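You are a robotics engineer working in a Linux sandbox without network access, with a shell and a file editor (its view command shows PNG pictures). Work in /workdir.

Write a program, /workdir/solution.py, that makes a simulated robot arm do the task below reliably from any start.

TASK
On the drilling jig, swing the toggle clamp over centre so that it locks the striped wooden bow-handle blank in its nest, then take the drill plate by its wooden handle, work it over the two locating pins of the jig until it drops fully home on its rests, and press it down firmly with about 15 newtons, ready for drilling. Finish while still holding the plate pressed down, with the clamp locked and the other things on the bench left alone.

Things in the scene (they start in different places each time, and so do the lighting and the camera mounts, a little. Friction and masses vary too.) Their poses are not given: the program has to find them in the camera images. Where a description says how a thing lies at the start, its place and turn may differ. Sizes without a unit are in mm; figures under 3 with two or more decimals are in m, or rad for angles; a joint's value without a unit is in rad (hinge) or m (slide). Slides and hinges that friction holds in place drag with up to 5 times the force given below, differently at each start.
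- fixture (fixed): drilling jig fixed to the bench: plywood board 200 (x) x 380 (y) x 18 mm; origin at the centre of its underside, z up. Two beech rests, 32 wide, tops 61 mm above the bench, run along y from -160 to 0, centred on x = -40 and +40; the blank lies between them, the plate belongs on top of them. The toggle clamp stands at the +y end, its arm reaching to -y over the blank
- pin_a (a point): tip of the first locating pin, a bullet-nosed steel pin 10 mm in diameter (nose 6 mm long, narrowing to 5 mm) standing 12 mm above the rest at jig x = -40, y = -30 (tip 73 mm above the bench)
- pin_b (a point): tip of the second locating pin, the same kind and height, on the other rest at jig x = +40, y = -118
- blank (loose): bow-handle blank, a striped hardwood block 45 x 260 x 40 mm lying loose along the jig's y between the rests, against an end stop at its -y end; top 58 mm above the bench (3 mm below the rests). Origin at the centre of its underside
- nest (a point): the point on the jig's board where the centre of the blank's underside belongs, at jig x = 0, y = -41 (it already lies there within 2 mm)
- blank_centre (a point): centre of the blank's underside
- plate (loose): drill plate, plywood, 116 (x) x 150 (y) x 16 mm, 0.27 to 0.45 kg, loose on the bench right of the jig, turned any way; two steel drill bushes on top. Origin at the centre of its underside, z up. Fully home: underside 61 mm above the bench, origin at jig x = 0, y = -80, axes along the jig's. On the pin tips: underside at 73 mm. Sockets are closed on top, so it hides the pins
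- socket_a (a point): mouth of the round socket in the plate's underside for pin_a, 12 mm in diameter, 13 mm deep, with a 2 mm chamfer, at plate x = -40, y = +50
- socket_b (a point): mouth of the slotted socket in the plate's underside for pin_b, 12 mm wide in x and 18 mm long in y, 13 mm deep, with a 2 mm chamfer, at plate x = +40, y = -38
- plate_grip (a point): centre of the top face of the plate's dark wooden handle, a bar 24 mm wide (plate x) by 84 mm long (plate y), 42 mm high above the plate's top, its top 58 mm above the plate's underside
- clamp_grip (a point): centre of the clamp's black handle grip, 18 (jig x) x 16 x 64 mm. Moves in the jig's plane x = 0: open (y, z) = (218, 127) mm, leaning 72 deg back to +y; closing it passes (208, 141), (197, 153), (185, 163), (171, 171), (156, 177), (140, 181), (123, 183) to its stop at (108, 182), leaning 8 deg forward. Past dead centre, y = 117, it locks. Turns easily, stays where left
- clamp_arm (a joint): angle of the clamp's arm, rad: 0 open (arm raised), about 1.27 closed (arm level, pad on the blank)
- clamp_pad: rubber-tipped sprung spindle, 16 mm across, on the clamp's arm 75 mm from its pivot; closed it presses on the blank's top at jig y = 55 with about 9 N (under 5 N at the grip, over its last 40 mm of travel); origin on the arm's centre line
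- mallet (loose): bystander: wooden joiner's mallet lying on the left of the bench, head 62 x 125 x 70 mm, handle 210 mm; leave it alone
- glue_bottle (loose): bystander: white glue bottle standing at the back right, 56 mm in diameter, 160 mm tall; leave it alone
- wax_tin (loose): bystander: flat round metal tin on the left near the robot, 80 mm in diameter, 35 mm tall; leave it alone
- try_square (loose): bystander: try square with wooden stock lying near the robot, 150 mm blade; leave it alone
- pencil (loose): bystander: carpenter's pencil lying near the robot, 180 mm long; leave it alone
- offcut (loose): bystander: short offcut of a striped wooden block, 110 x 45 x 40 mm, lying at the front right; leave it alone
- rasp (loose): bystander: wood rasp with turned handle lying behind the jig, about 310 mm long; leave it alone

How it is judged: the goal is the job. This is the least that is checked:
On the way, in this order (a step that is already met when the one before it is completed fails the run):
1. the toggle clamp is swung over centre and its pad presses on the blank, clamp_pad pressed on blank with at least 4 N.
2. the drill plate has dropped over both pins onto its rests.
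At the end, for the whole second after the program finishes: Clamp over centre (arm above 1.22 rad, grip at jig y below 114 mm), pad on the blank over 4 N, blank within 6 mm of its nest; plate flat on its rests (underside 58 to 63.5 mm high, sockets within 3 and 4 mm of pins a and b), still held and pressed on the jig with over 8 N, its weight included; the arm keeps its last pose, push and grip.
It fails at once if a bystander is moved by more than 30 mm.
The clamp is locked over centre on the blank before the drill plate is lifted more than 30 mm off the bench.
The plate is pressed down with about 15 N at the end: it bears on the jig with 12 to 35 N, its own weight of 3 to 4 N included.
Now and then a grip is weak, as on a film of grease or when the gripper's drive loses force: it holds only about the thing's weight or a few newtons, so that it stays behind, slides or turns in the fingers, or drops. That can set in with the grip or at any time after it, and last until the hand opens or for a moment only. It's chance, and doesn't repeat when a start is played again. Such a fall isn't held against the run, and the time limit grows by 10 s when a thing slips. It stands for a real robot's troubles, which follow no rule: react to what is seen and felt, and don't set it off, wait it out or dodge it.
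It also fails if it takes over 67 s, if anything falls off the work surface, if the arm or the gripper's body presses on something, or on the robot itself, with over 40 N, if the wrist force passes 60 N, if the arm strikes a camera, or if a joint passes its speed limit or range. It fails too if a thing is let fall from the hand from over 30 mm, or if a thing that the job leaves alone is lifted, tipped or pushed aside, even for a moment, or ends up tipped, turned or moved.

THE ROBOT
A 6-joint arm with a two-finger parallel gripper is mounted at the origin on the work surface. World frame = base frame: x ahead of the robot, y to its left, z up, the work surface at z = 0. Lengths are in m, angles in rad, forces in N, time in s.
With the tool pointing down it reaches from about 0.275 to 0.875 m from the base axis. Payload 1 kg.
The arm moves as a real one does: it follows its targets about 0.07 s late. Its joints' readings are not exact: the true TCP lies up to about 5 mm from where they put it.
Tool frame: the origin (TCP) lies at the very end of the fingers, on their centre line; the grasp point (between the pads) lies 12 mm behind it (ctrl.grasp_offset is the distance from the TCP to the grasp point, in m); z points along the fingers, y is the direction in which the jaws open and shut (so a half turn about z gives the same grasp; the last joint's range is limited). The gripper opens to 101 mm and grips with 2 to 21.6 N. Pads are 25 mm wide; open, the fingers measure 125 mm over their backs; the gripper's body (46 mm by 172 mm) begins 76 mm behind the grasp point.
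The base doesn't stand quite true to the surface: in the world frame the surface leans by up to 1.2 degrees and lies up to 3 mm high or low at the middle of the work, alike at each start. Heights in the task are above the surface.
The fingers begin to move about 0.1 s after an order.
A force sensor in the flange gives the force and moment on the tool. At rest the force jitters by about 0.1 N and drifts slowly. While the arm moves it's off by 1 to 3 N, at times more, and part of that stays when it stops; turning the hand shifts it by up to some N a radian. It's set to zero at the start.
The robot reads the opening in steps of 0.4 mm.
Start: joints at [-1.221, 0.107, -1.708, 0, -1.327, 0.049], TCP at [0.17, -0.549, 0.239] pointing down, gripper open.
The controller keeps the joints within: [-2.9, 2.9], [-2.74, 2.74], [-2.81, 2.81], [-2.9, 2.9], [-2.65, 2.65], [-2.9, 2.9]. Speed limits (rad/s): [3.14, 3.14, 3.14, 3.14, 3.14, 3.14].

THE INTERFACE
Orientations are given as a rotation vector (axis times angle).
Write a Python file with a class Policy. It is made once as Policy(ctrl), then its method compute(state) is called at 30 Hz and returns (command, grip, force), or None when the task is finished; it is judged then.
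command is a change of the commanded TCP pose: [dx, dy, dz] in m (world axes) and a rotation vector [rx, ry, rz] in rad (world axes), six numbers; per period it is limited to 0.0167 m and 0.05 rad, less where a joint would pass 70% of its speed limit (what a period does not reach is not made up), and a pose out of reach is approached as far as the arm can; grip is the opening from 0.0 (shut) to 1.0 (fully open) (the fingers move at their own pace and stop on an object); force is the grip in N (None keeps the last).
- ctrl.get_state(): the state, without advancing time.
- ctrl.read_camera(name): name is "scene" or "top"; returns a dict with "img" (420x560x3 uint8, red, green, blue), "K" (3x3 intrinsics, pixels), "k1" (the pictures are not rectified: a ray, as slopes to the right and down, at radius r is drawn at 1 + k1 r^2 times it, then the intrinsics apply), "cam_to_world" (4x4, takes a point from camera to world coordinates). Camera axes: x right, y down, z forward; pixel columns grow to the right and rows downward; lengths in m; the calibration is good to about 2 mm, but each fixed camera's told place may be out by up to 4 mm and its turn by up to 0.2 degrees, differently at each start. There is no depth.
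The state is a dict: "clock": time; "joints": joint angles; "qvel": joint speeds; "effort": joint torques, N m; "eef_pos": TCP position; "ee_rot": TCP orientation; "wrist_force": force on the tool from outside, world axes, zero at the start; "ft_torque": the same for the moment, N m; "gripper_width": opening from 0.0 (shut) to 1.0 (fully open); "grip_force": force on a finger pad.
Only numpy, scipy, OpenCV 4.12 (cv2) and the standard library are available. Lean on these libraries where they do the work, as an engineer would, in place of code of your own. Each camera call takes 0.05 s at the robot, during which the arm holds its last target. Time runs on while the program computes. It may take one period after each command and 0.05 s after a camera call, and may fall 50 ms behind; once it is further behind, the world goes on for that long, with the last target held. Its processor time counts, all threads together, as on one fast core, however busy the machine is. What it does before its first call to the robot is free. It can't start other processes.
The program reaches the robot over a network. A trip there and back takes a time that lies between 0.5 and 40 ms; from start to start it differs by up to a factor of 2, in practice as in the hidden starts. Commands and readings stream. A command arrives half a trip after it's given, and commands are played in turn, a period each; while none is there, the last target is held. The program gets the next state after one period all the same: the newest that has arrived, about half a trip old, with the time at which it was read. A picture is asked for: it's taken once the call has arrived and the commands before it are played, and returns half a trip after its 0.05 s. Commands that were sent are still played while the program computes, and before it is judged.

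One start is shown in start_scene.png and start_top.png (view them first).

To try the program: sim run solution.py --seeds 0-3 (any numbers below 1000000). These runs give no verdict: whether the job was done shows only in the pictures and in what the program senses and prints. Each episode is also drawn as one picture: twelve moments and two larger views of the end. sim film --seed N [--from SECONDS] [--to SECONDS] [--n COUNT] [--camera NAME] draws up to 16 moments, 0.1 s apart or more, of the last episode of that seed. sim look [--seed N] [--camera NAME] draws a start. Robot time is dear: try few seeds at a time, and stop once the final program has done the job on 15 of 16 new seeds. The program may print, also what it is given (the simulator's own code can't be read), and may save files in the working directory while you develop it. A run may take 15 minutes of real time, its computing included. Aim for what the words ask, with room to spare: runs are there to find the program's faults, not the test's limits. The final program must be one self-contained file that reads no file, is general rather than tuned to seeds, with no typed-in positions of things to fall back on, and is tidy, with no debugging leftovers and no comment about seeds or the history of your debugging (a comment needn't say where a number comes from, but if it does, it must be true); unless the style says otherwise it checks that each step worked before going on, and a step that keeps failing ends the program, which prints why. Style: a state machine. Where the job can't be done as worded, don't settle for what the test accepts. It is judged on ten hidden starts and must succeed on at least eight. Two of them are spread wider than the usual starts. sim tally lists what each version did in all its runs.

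View /workdir/start_scene.png

View /workdir/start_top.png

```bash
cd /workdir; ls -la; sim --help; sim run --help; sim look --help; sim film --help; nproc; python3 -V
```

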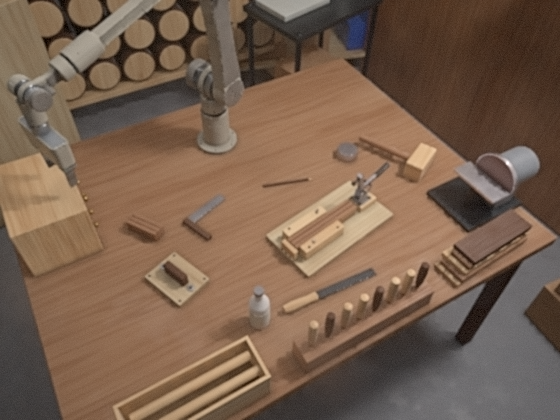

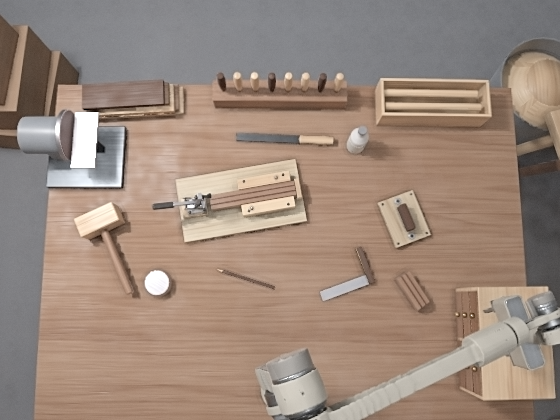

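```text
total 652
drwxr-xr-x  3 agent agent   4096 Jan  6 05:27 .
drwxr-xr-x 23 root  root    4096 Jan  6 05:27 ..
drwxr-xr-x  2 agent agent   4096 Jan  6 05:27 pics
-rw-r--r--  1 agent agent 352269 Jan  1  1970 start_scene.png
-rw-r--r--  1 agent agent 296425 Jan  1  1970 start_top.png
usage: sim [-h] {run,look,film,tally} ...

positional arguments:
  {run,look,film,tally}

options:
  -h, --help            show this help message and exit
usage: sim run [-h] [--seeds SEEDS] [--film] program

positional arguments:
  program

options:
  -h, --help     show this help message and exit
  --seeds SEEDS
  --film
usage: sim look [-h] [--seed SEED] [--camera CAMERA]

options:
  -h, --help       show this help message and exit
  --seed SEED
  --camera CAMERA
usage: sim film [-h] [--seed SEED] [--from START] [--to STOP] [--n N]
                [--camera CAMERA]

options:
  -h, --help       show this help message and exit
  --seed SEED
  --from START
  --to STOP
  --n N
  --camera CAMERA
4
Python 3.13.15
```

```bash
cd /workdir; mkdir -p dev data; cat > dev/probe.py <<'E'
import numpy as np, pickle, time, os
class Policy:
    def __init__(s, ctrl):
        s.c=ctrl
    def compute(s, st):
        d={n:[s.c.read_camera(n) for _ in range(2)] for n in ("scene","top")}
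        d['state']=st
        k=0
        while os.path.exists(f'/workdir/data/p{k}.pkl'): k+=1
        pickle.dump(d,open(f'/workdir/data/p{k}.pkl','wb'))
        print(k, st, [a for a in dir(s.c) if a[0]!='_'], s.c.grasp_offset)
        for n in ("scene","top"): print({a:b for a,b in d[n][0].items() if a!='img'})
        return None
E
time sim run dev/probe.py --seeds 0-1; ls pics data; sim look --seed 0 --camera top; python3 -c "import matplotlib; print('mpl')"; pip list 2>/dev/null
```

```text
seed 0: ran (1.66 s)
  peaks (forces smoothed over 0.04 s; joint_speed as a share of its limit): {'wrist_N': 0.33, 'joint_speed': 0.0}
  printed:
    1 {'clock': 0.0, 'joints': array([-1.22108661,  0.1064978 , -1.72201416,  0.00258765, -1.32694182,
            0.04899779]), 'qvel': array([ 0.00180904,  0.00345809, -0.00552034,  0.00273828,  0.0002182 ,
           -0.00017259]), 'effort': array([ 5.28814738e-02, -1.65573352e+01,  1.37185963e+01, -6.25319429e-01,
           -4.67347722e-02,  1.27681469e-02]), 'eef_pos': array([ 0.1688833 , -0.54307857,  0.2309686 ]), 'ee_rot': array([-2.52064661,  1.8586278 ,  0.01591261]), 'wrist_force': array([0., 0., 0.]), 'ft_torque': array([-3.06280665e-05, -4.30946680e-04,  2.60684128e-04]), 'grip_force': 0.0, 'gripper_width': 0.9997022036926744} ['Unreachable', 'get_state', 'grasp_offset', 'read_camera'] 0.0115
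    {'K': array([[494.49664449,   0.        , 281.66793328],
           [  0.        , 494.49664449, 201.07684172],
           [  0.        ,   0.        ,   1.        ]]), 'k1': 0.060180025306675565, 'cam_to_world': array([[ 0.54310659,  0.63292385, -0.55176321,  1.33685027],
           [ 0.83962081, -0.40271672,  0.36449437, -0.5422254 ],
           [ 0.00849291, -0.66123116, -0.75013414,  1.25317865],
           [ 0.        ,  0.        ,  0.        ,  1.        ]])}
    {'K': array([[525.71926183,   0.        , 286.50239264],
           [  0.        , 525.71926183, 210.61272537],
           [  0.        ,   0.        ,   1.        ]]), 'k1': -0.06447183224796248, 'cam_to_world': array([[-0.00594231, -0.9876854 ,  0.15634016,  0.27578343],
           [-0.99990516,  0.00781127,  0.01134278, -0.01977267],
           [-0.01242432, -0.15625793, -0.98763814,  1.58354609],
           [ 0.        ,  0.        ,  0.        ,  1.        ]])}
seed 1: ran (1.66 s)
  peaks (forces smoothed over 0.04 s; joint_speed as a share of its limit): {'wrist_N': 0.33, 'joint_speed': 0.0}
  printed:
    0 {'clock': 0.0, 'joints': array([-1.22108356,  0.1065006 , -1.72201842,  0.00258461, -1.32694096,
            0.04900587]), 'qvel': array([ 0.0012336 ,  0.00386373, -0.00539761,  0.00304997,  0.00181947,
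            0.00055348]), 'effort': array([ 6.00039619e-02, -1.66004048e+01,  1.37348523e+01, -6.20441742e-01,
           -1.04401580e-02,  3.02162948e-02]), 'eef_pos': array([ 0.16888354, -0.54307678,  0.23096489]), 'ee_rot': array([-2.52064185,  1.85863262,  0.01592333]), 'wrist_force': array([0., 0., 0.]), 'ft_torque': array([0.00499492, 0.00332975, 0.00188214]), 'grip_force': 0.0, 'gripper_width': 0.9997022036926744} ['Unreachable', 'get_state', 'grasp_offset', 'read_camera'] 0.0115
    {'K': array([[494.49664449,   0.        , 281.66793328],
           [  0.        , 494.49664449, 201.07684172],
           [  0.        ,   0.        ,   1.        ]]), 'k1': 0.060180025306675565, 'cam_to_world': array([[ 0.56018571,  0.61328343, -0.55684414,  1.33842022],
           [ 0.82827594, -0.40471967,  0.38750606, -0.56372811],
           [ 0.01228527, -0.67829597, -0.73468609,  1.21640819],
           [ 0.        ,  0.        ,  0.        ,  1.        ]])}
    {'K': array([[525.71926183,   0.        , 286.50239264],
           [  0.        , 525.71926183, 210.61272537],
           [  0.        ,   0.        ,   1.        ]]), 'k1': -0.06447183224796248, 'cam_to_world': array([[-0.02007077, -0.98650758,  0.16248063,  0.2609739 ],
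           [-0.99964942,  0.02260797,  0.01378132, -0.01026329],
           [-0.01726873, -0.16214706, -0.98661549,  1.60647018],
           [ 0.        ,  0.        ,  0.        ,  1.        ]])}
2 run
data:
p0.pkl
p1.pkl

pics:
picture: /workdir/pics/look_1.png

real	0m5.216s
user	0m0.028s
sys	0m0.012s
Traceback (most recent call last):
  File "<string>", line 1, in <module>
    import matplotlib; print('mpl')
    ^^^^^^^^^^^^^^^^^
ModuleNotFoundError: No module named 'matplotlib'
```

```bash
cd /workdir; rm data/*; cat > dev/probe.py <<'E'
import numpy as np, pickle, time, os
class Policy:
    def __init__(s, ctrl):
        s.c=ctrl
    def compute(s, st):
        d={n:[s.c.read_camera(n) for _ in range(3)] for n in ("scene","top")}
        d['state']=st
        k=int(abs(d['top'][0]['cam_to_world'][0,3])*1e7)
        pickle.dump(d,open(f'/workdir/data/k{k}.pkl','wb'))
        print('KEY',k)
        return None
E
cat > dev/rename.py <<'E'
import sys,re,os,glob
seed=None
for l in sys.stdin:
    m=re.match(r'seed (\d+)',l)
    if m: seed=m.group(1)
    m=re.search(r'KEY (\d+)',l)
    if m:
        for f in glob.glob(f'/workdir/data/k{m.group(1)}*'): os.rename(f,f.replace('k'+m.group(1),'s'+seed))
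    else: print(l,end='')
E
sim run dev/probe.py --seeds 0-11 | python3 dev/rename.py | grep seed; ls data
python3 - <<'E'
import pickle,cv2,numpy as np
for cam in ('top','scene'):
    ims=[pickle.load(open(f'data/s{i}.pkl','rb'))[cam][0]['img'][...,::-1] for i in range(12)]
    cv2.imwrite(f'pics/all_{cam}.png',np.vstack([np.hstack(ims[i*3:i*3+3]) for i in range(4)]))
E
```

View /workdir/pics/all_top.png

View /workdir/pics/all_scene.png

```text
seed 0: ran (1.83 s)
seed 1: ran (1.84 s)
seed 2: ran (1.8 s)
seed 3: ran (1.84 s)
seed 4: ran (1.78 s)
seed 5: ran (1.8 s)
seed 6: ran (1.8 s)
seed 7: ran (1.82 s)
seed 8: ran (1.82 s)
seed 9: ran (1.84 s)
seed 10: ran (1.8 s)
seed 11: ran (1.83 s)
s0.pkl
s1.pkl
s10.pkl
s11.pkl
s2.pkl
s3.pkl
s4.pkl
s5.pkl
s6.pkl
s7.pkl
s8.pkl
s9.pkl
```

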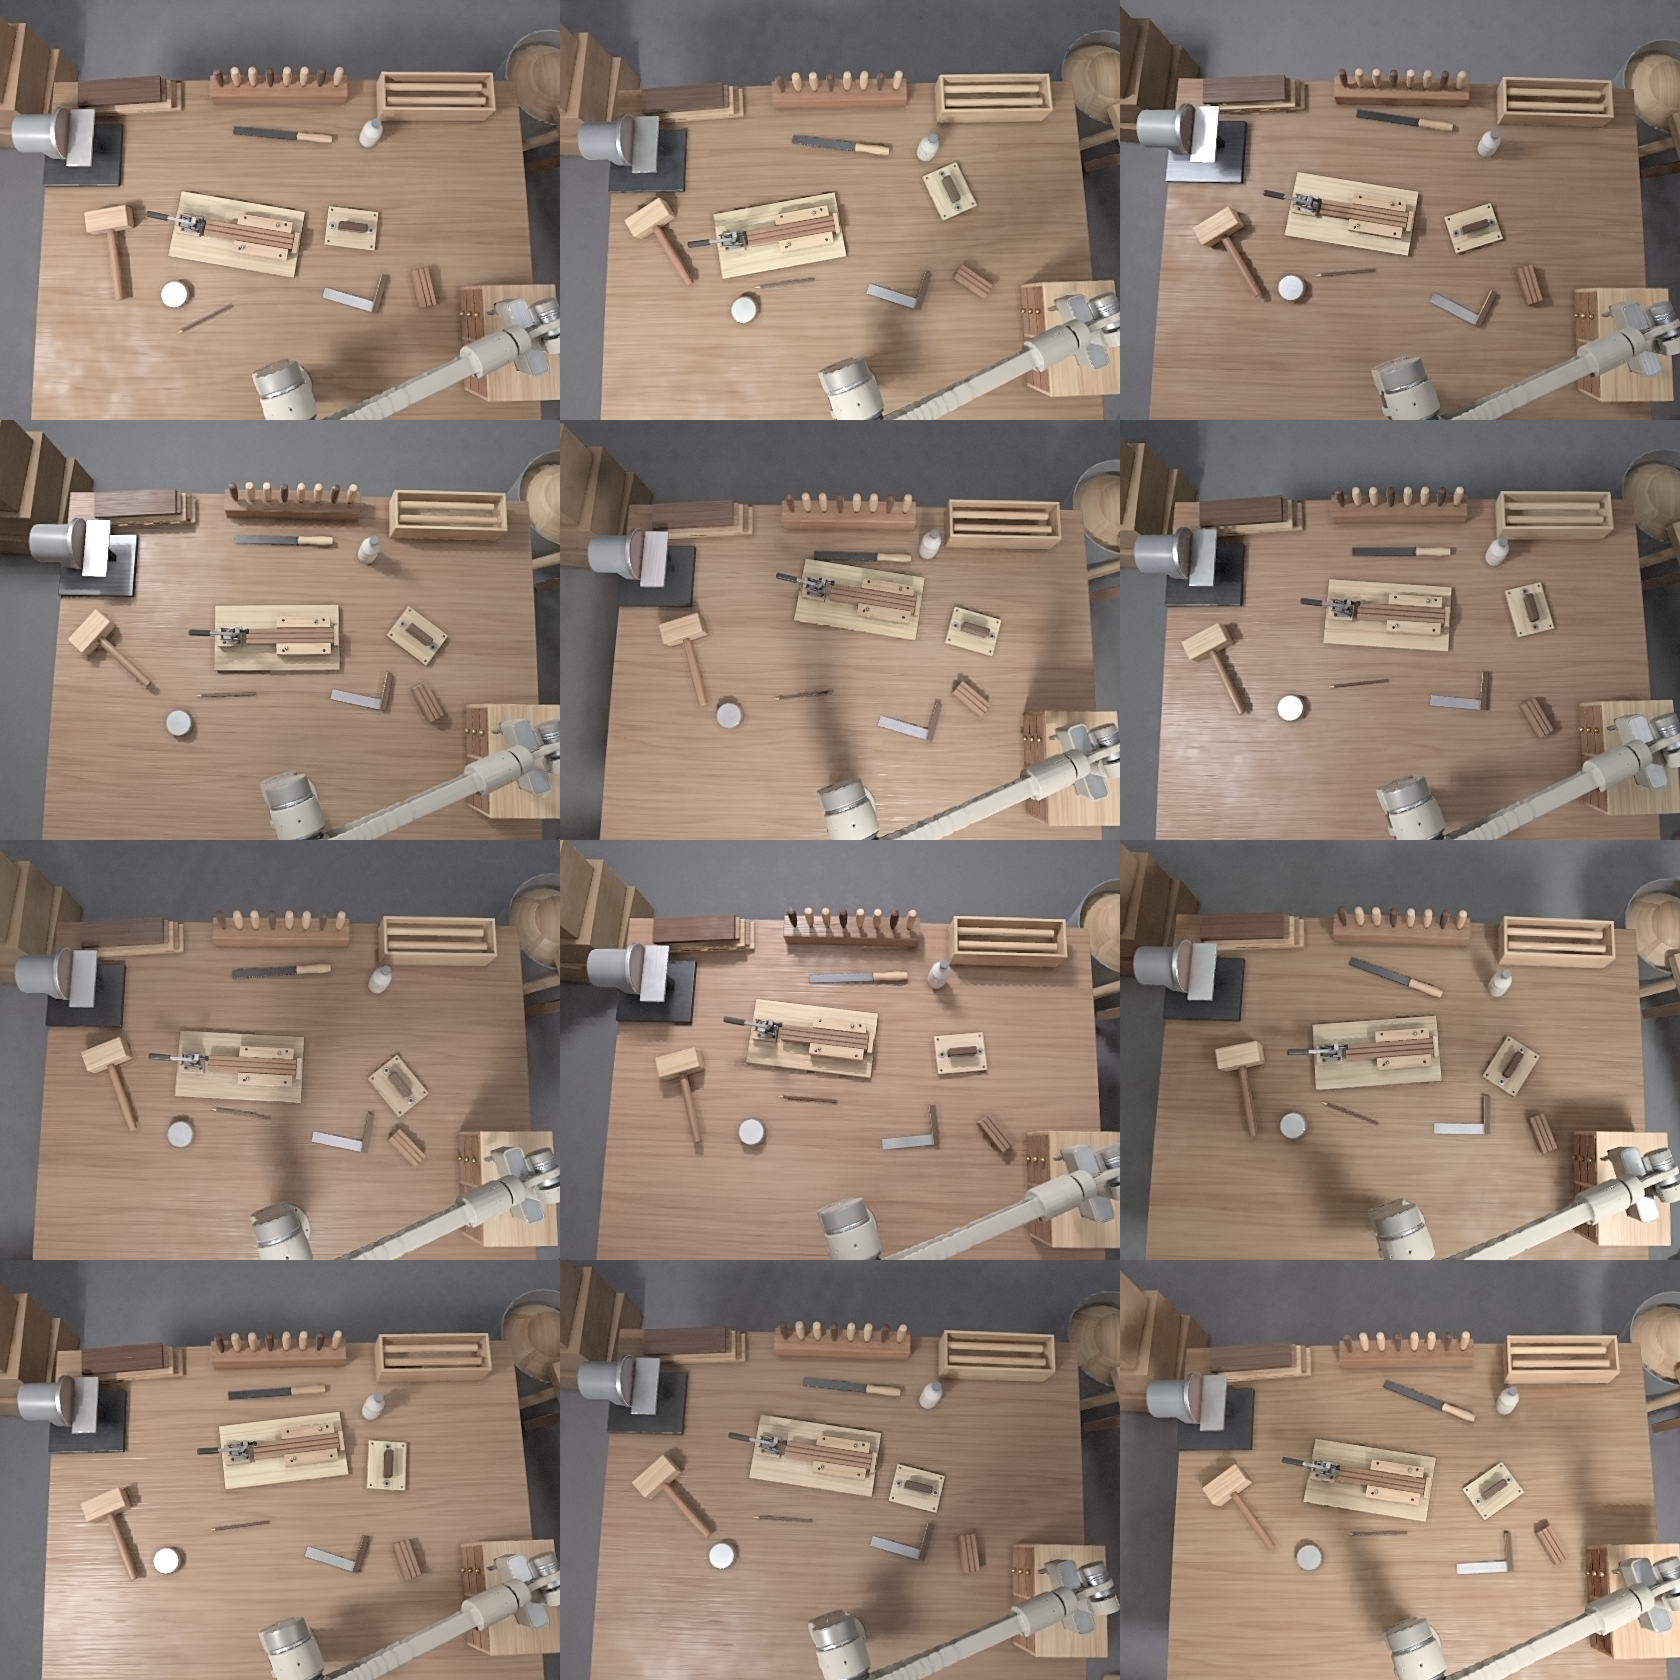

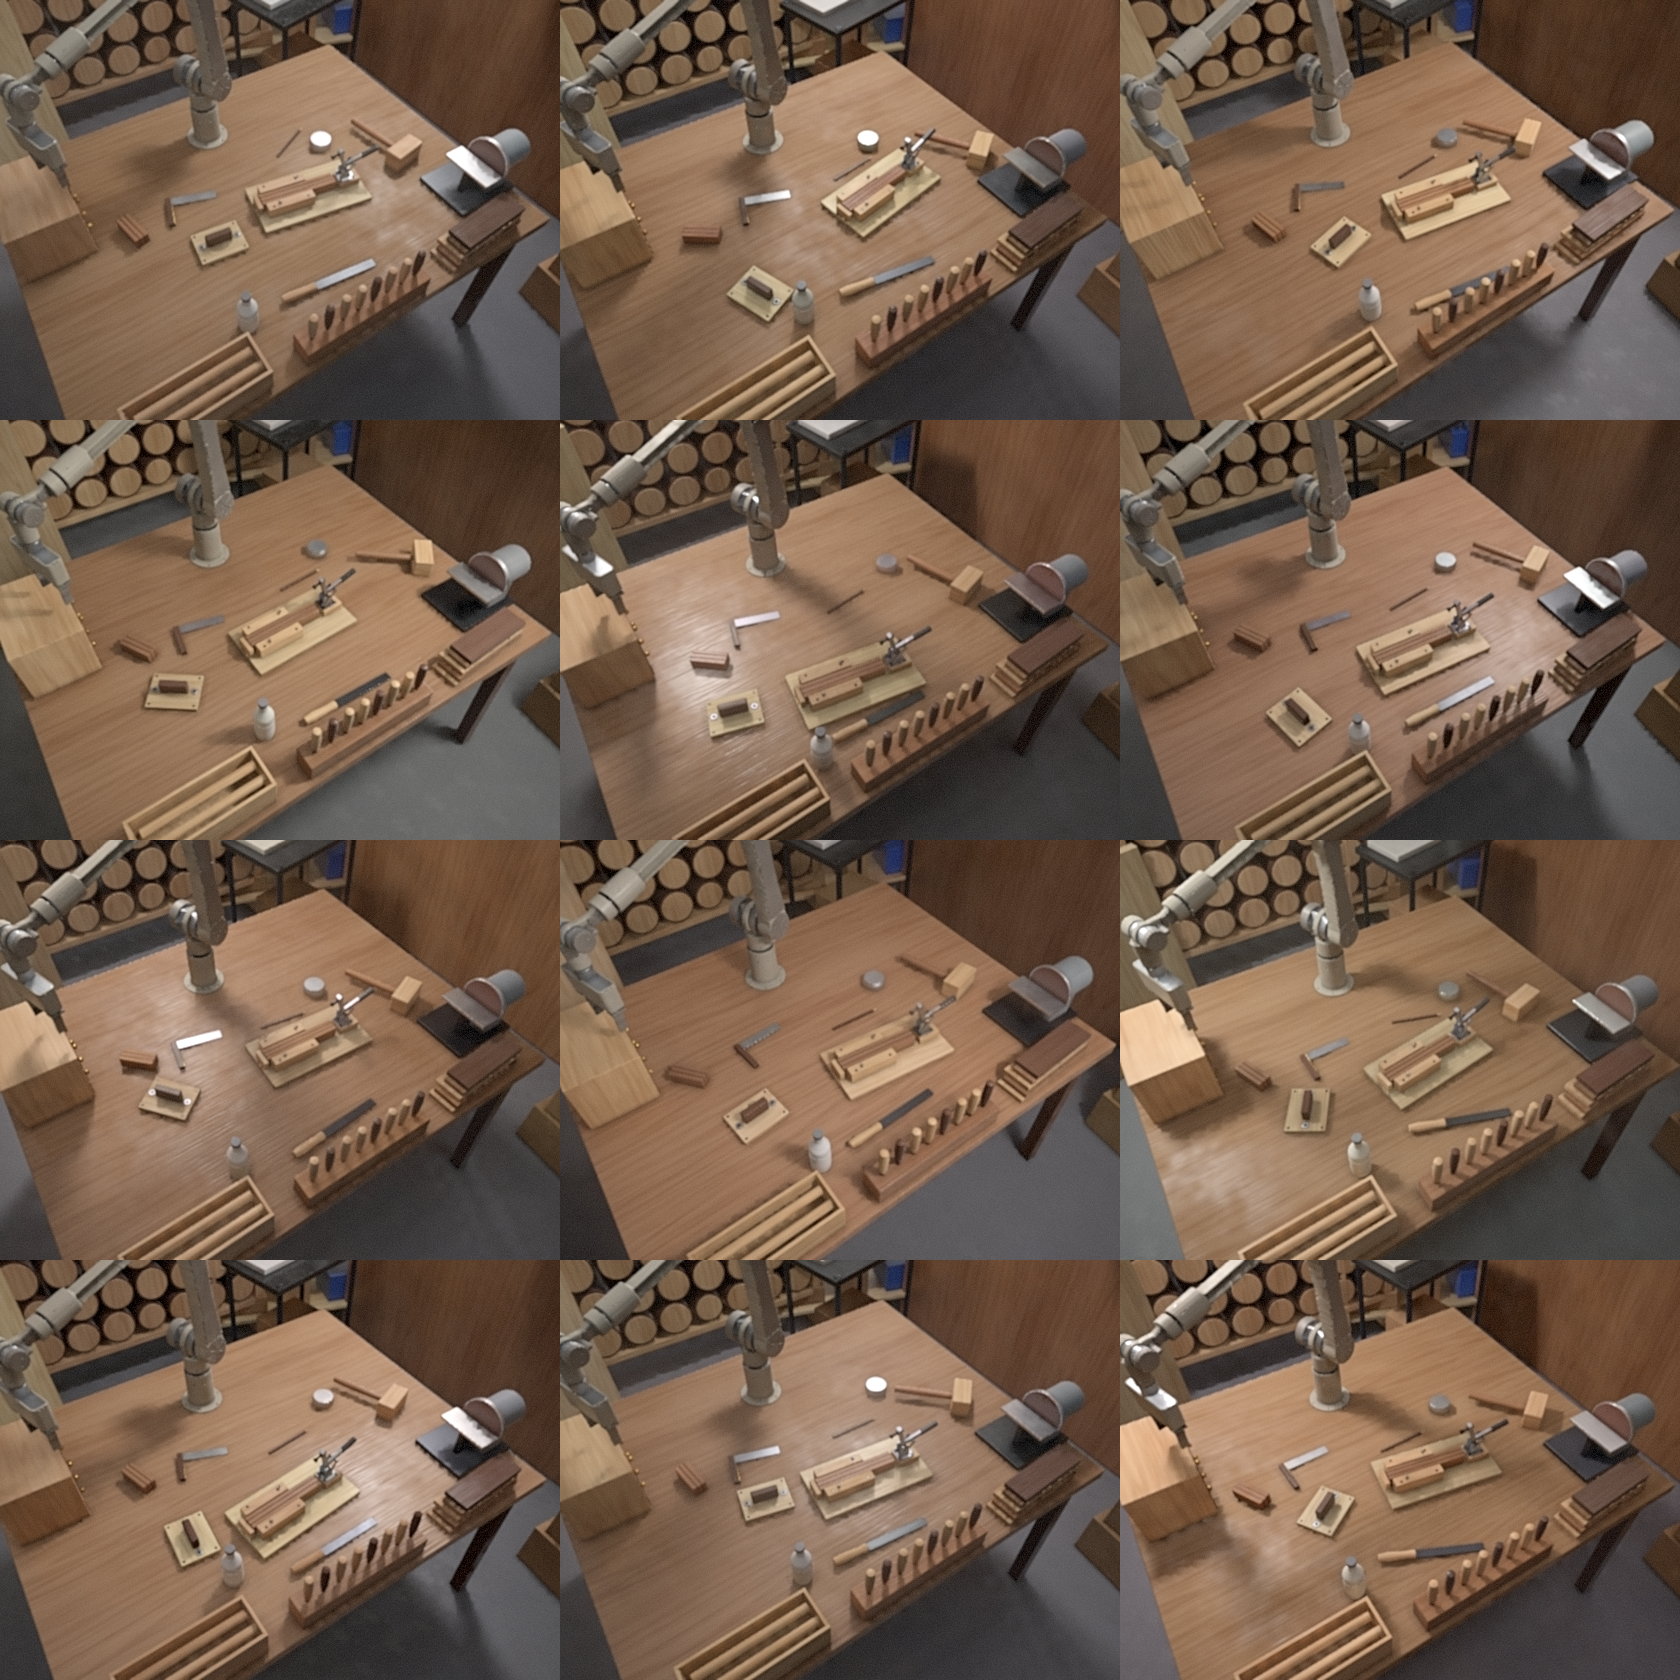

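```bash
cd /workdir; cat > dev/common.py <<'E'
import pickle,cv2,numpy as np
def load(i):
    d=pickle.load(open(f'/workdir/data/s{i}.pkl','rb'))
    o={}
    for n in('top','scene'):
        c=dict(d[n][0]); c['img']=np.mean([x['img'].astype(np.float32) for x in d[n]],0); c['raw']=d[n][0]['img']; o[n]=c
    return o
def proj(c,P):
    T=c['cam_to_world'];q=(P-T[:3,3])@T[:3,:3];s=q[...,:2]/q[...,2:]
    s=s*(1+c['k1']*(s*s).sum(-1,keepdims=True));return s*c['K'][0,0]+c['K'][:2,2]
def ortho(c,x,y,yaw,z,w,h,res,key='img'):
    u,v=np.meshgrid((np.arange(w)-w/2+.5)*res,-(np.arange(h)-h/2+.5)*res)
    P=np.stack([x+u*np.cos(yaw)-v*np.sin(yaw),y+u*np.sin(yaw)+v*np.cos(yaw),0*u+z],-1)
    p=proj(c,P).astype(np.float32)
    return cv2.remap(c[key],p[...,0],p[...,1],cv2.INTER_CUBIC)
E
python3 - <<'E'
import sys;sys.path.insert(0,'dev')
from common import *
pt=[(352,228),(389,190),(354,228),(417,215),(413,210),(410,188),(398,244),(400,213),(391,225),(387,204),(357,227),(373,230)]
ps=[(220,243),(200,291),(220,241),(173,271),(175,292),(179,296),(169,259),(196,275),(188,270),(191,279),(205,240),(206,251)]
rows=[]
for r in range(4):
  row=[]
  for i in range(r*3,r*3+3):
    d=load(i)
    for n,p in(('top',pt),('scene',ps)):
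        x,y=p[i]; row.append(cv2.resize(d[n]['img'][y-38:y+38,x-38:x+38],None,fx=4,fy=4,interpolation=cv2.INTER_CUBIC))
  rows.append(np.hstack(row))
cv2.imwrite('pics/pl.png',np.vstack(rows)[...,::-1])
d=load(3);e=load(0)
a=cv2.resize(d['top']['img'][170:265,180:355],None,fx=5,fy=5,interpolation=cv2.INTER_CUBIC)
b=cv2.resize(e['top']['img'][185:280,140:315],None,fx=5,fy=5,interpolation=cv2.INTER_CUBIC)
c=cv2.resize(d['scene']['img'][140:260,210:385],None,fx=5,fy=5,interpolation=cv2.INTER_CUBIC)
f=cv2.resize(e['scene']['img'][130:250,225:400],None,fx=5,fy=5,interpolation=cv2.INTER_CUBIC)
cv2.imwrite('pics/jig.png',np.vstack([np.hstack([a,b]),np.hstack([c,f])])[...,::-1])
E
```

View /workdir/pics/pl.png

View /workdir/pics/jig.png

```text
[ WARN:0@0.193] global loadsave.cpp:1063 imwrite_ Unsupported depth image for selected encoder is fallbacked to CV_8U.
```

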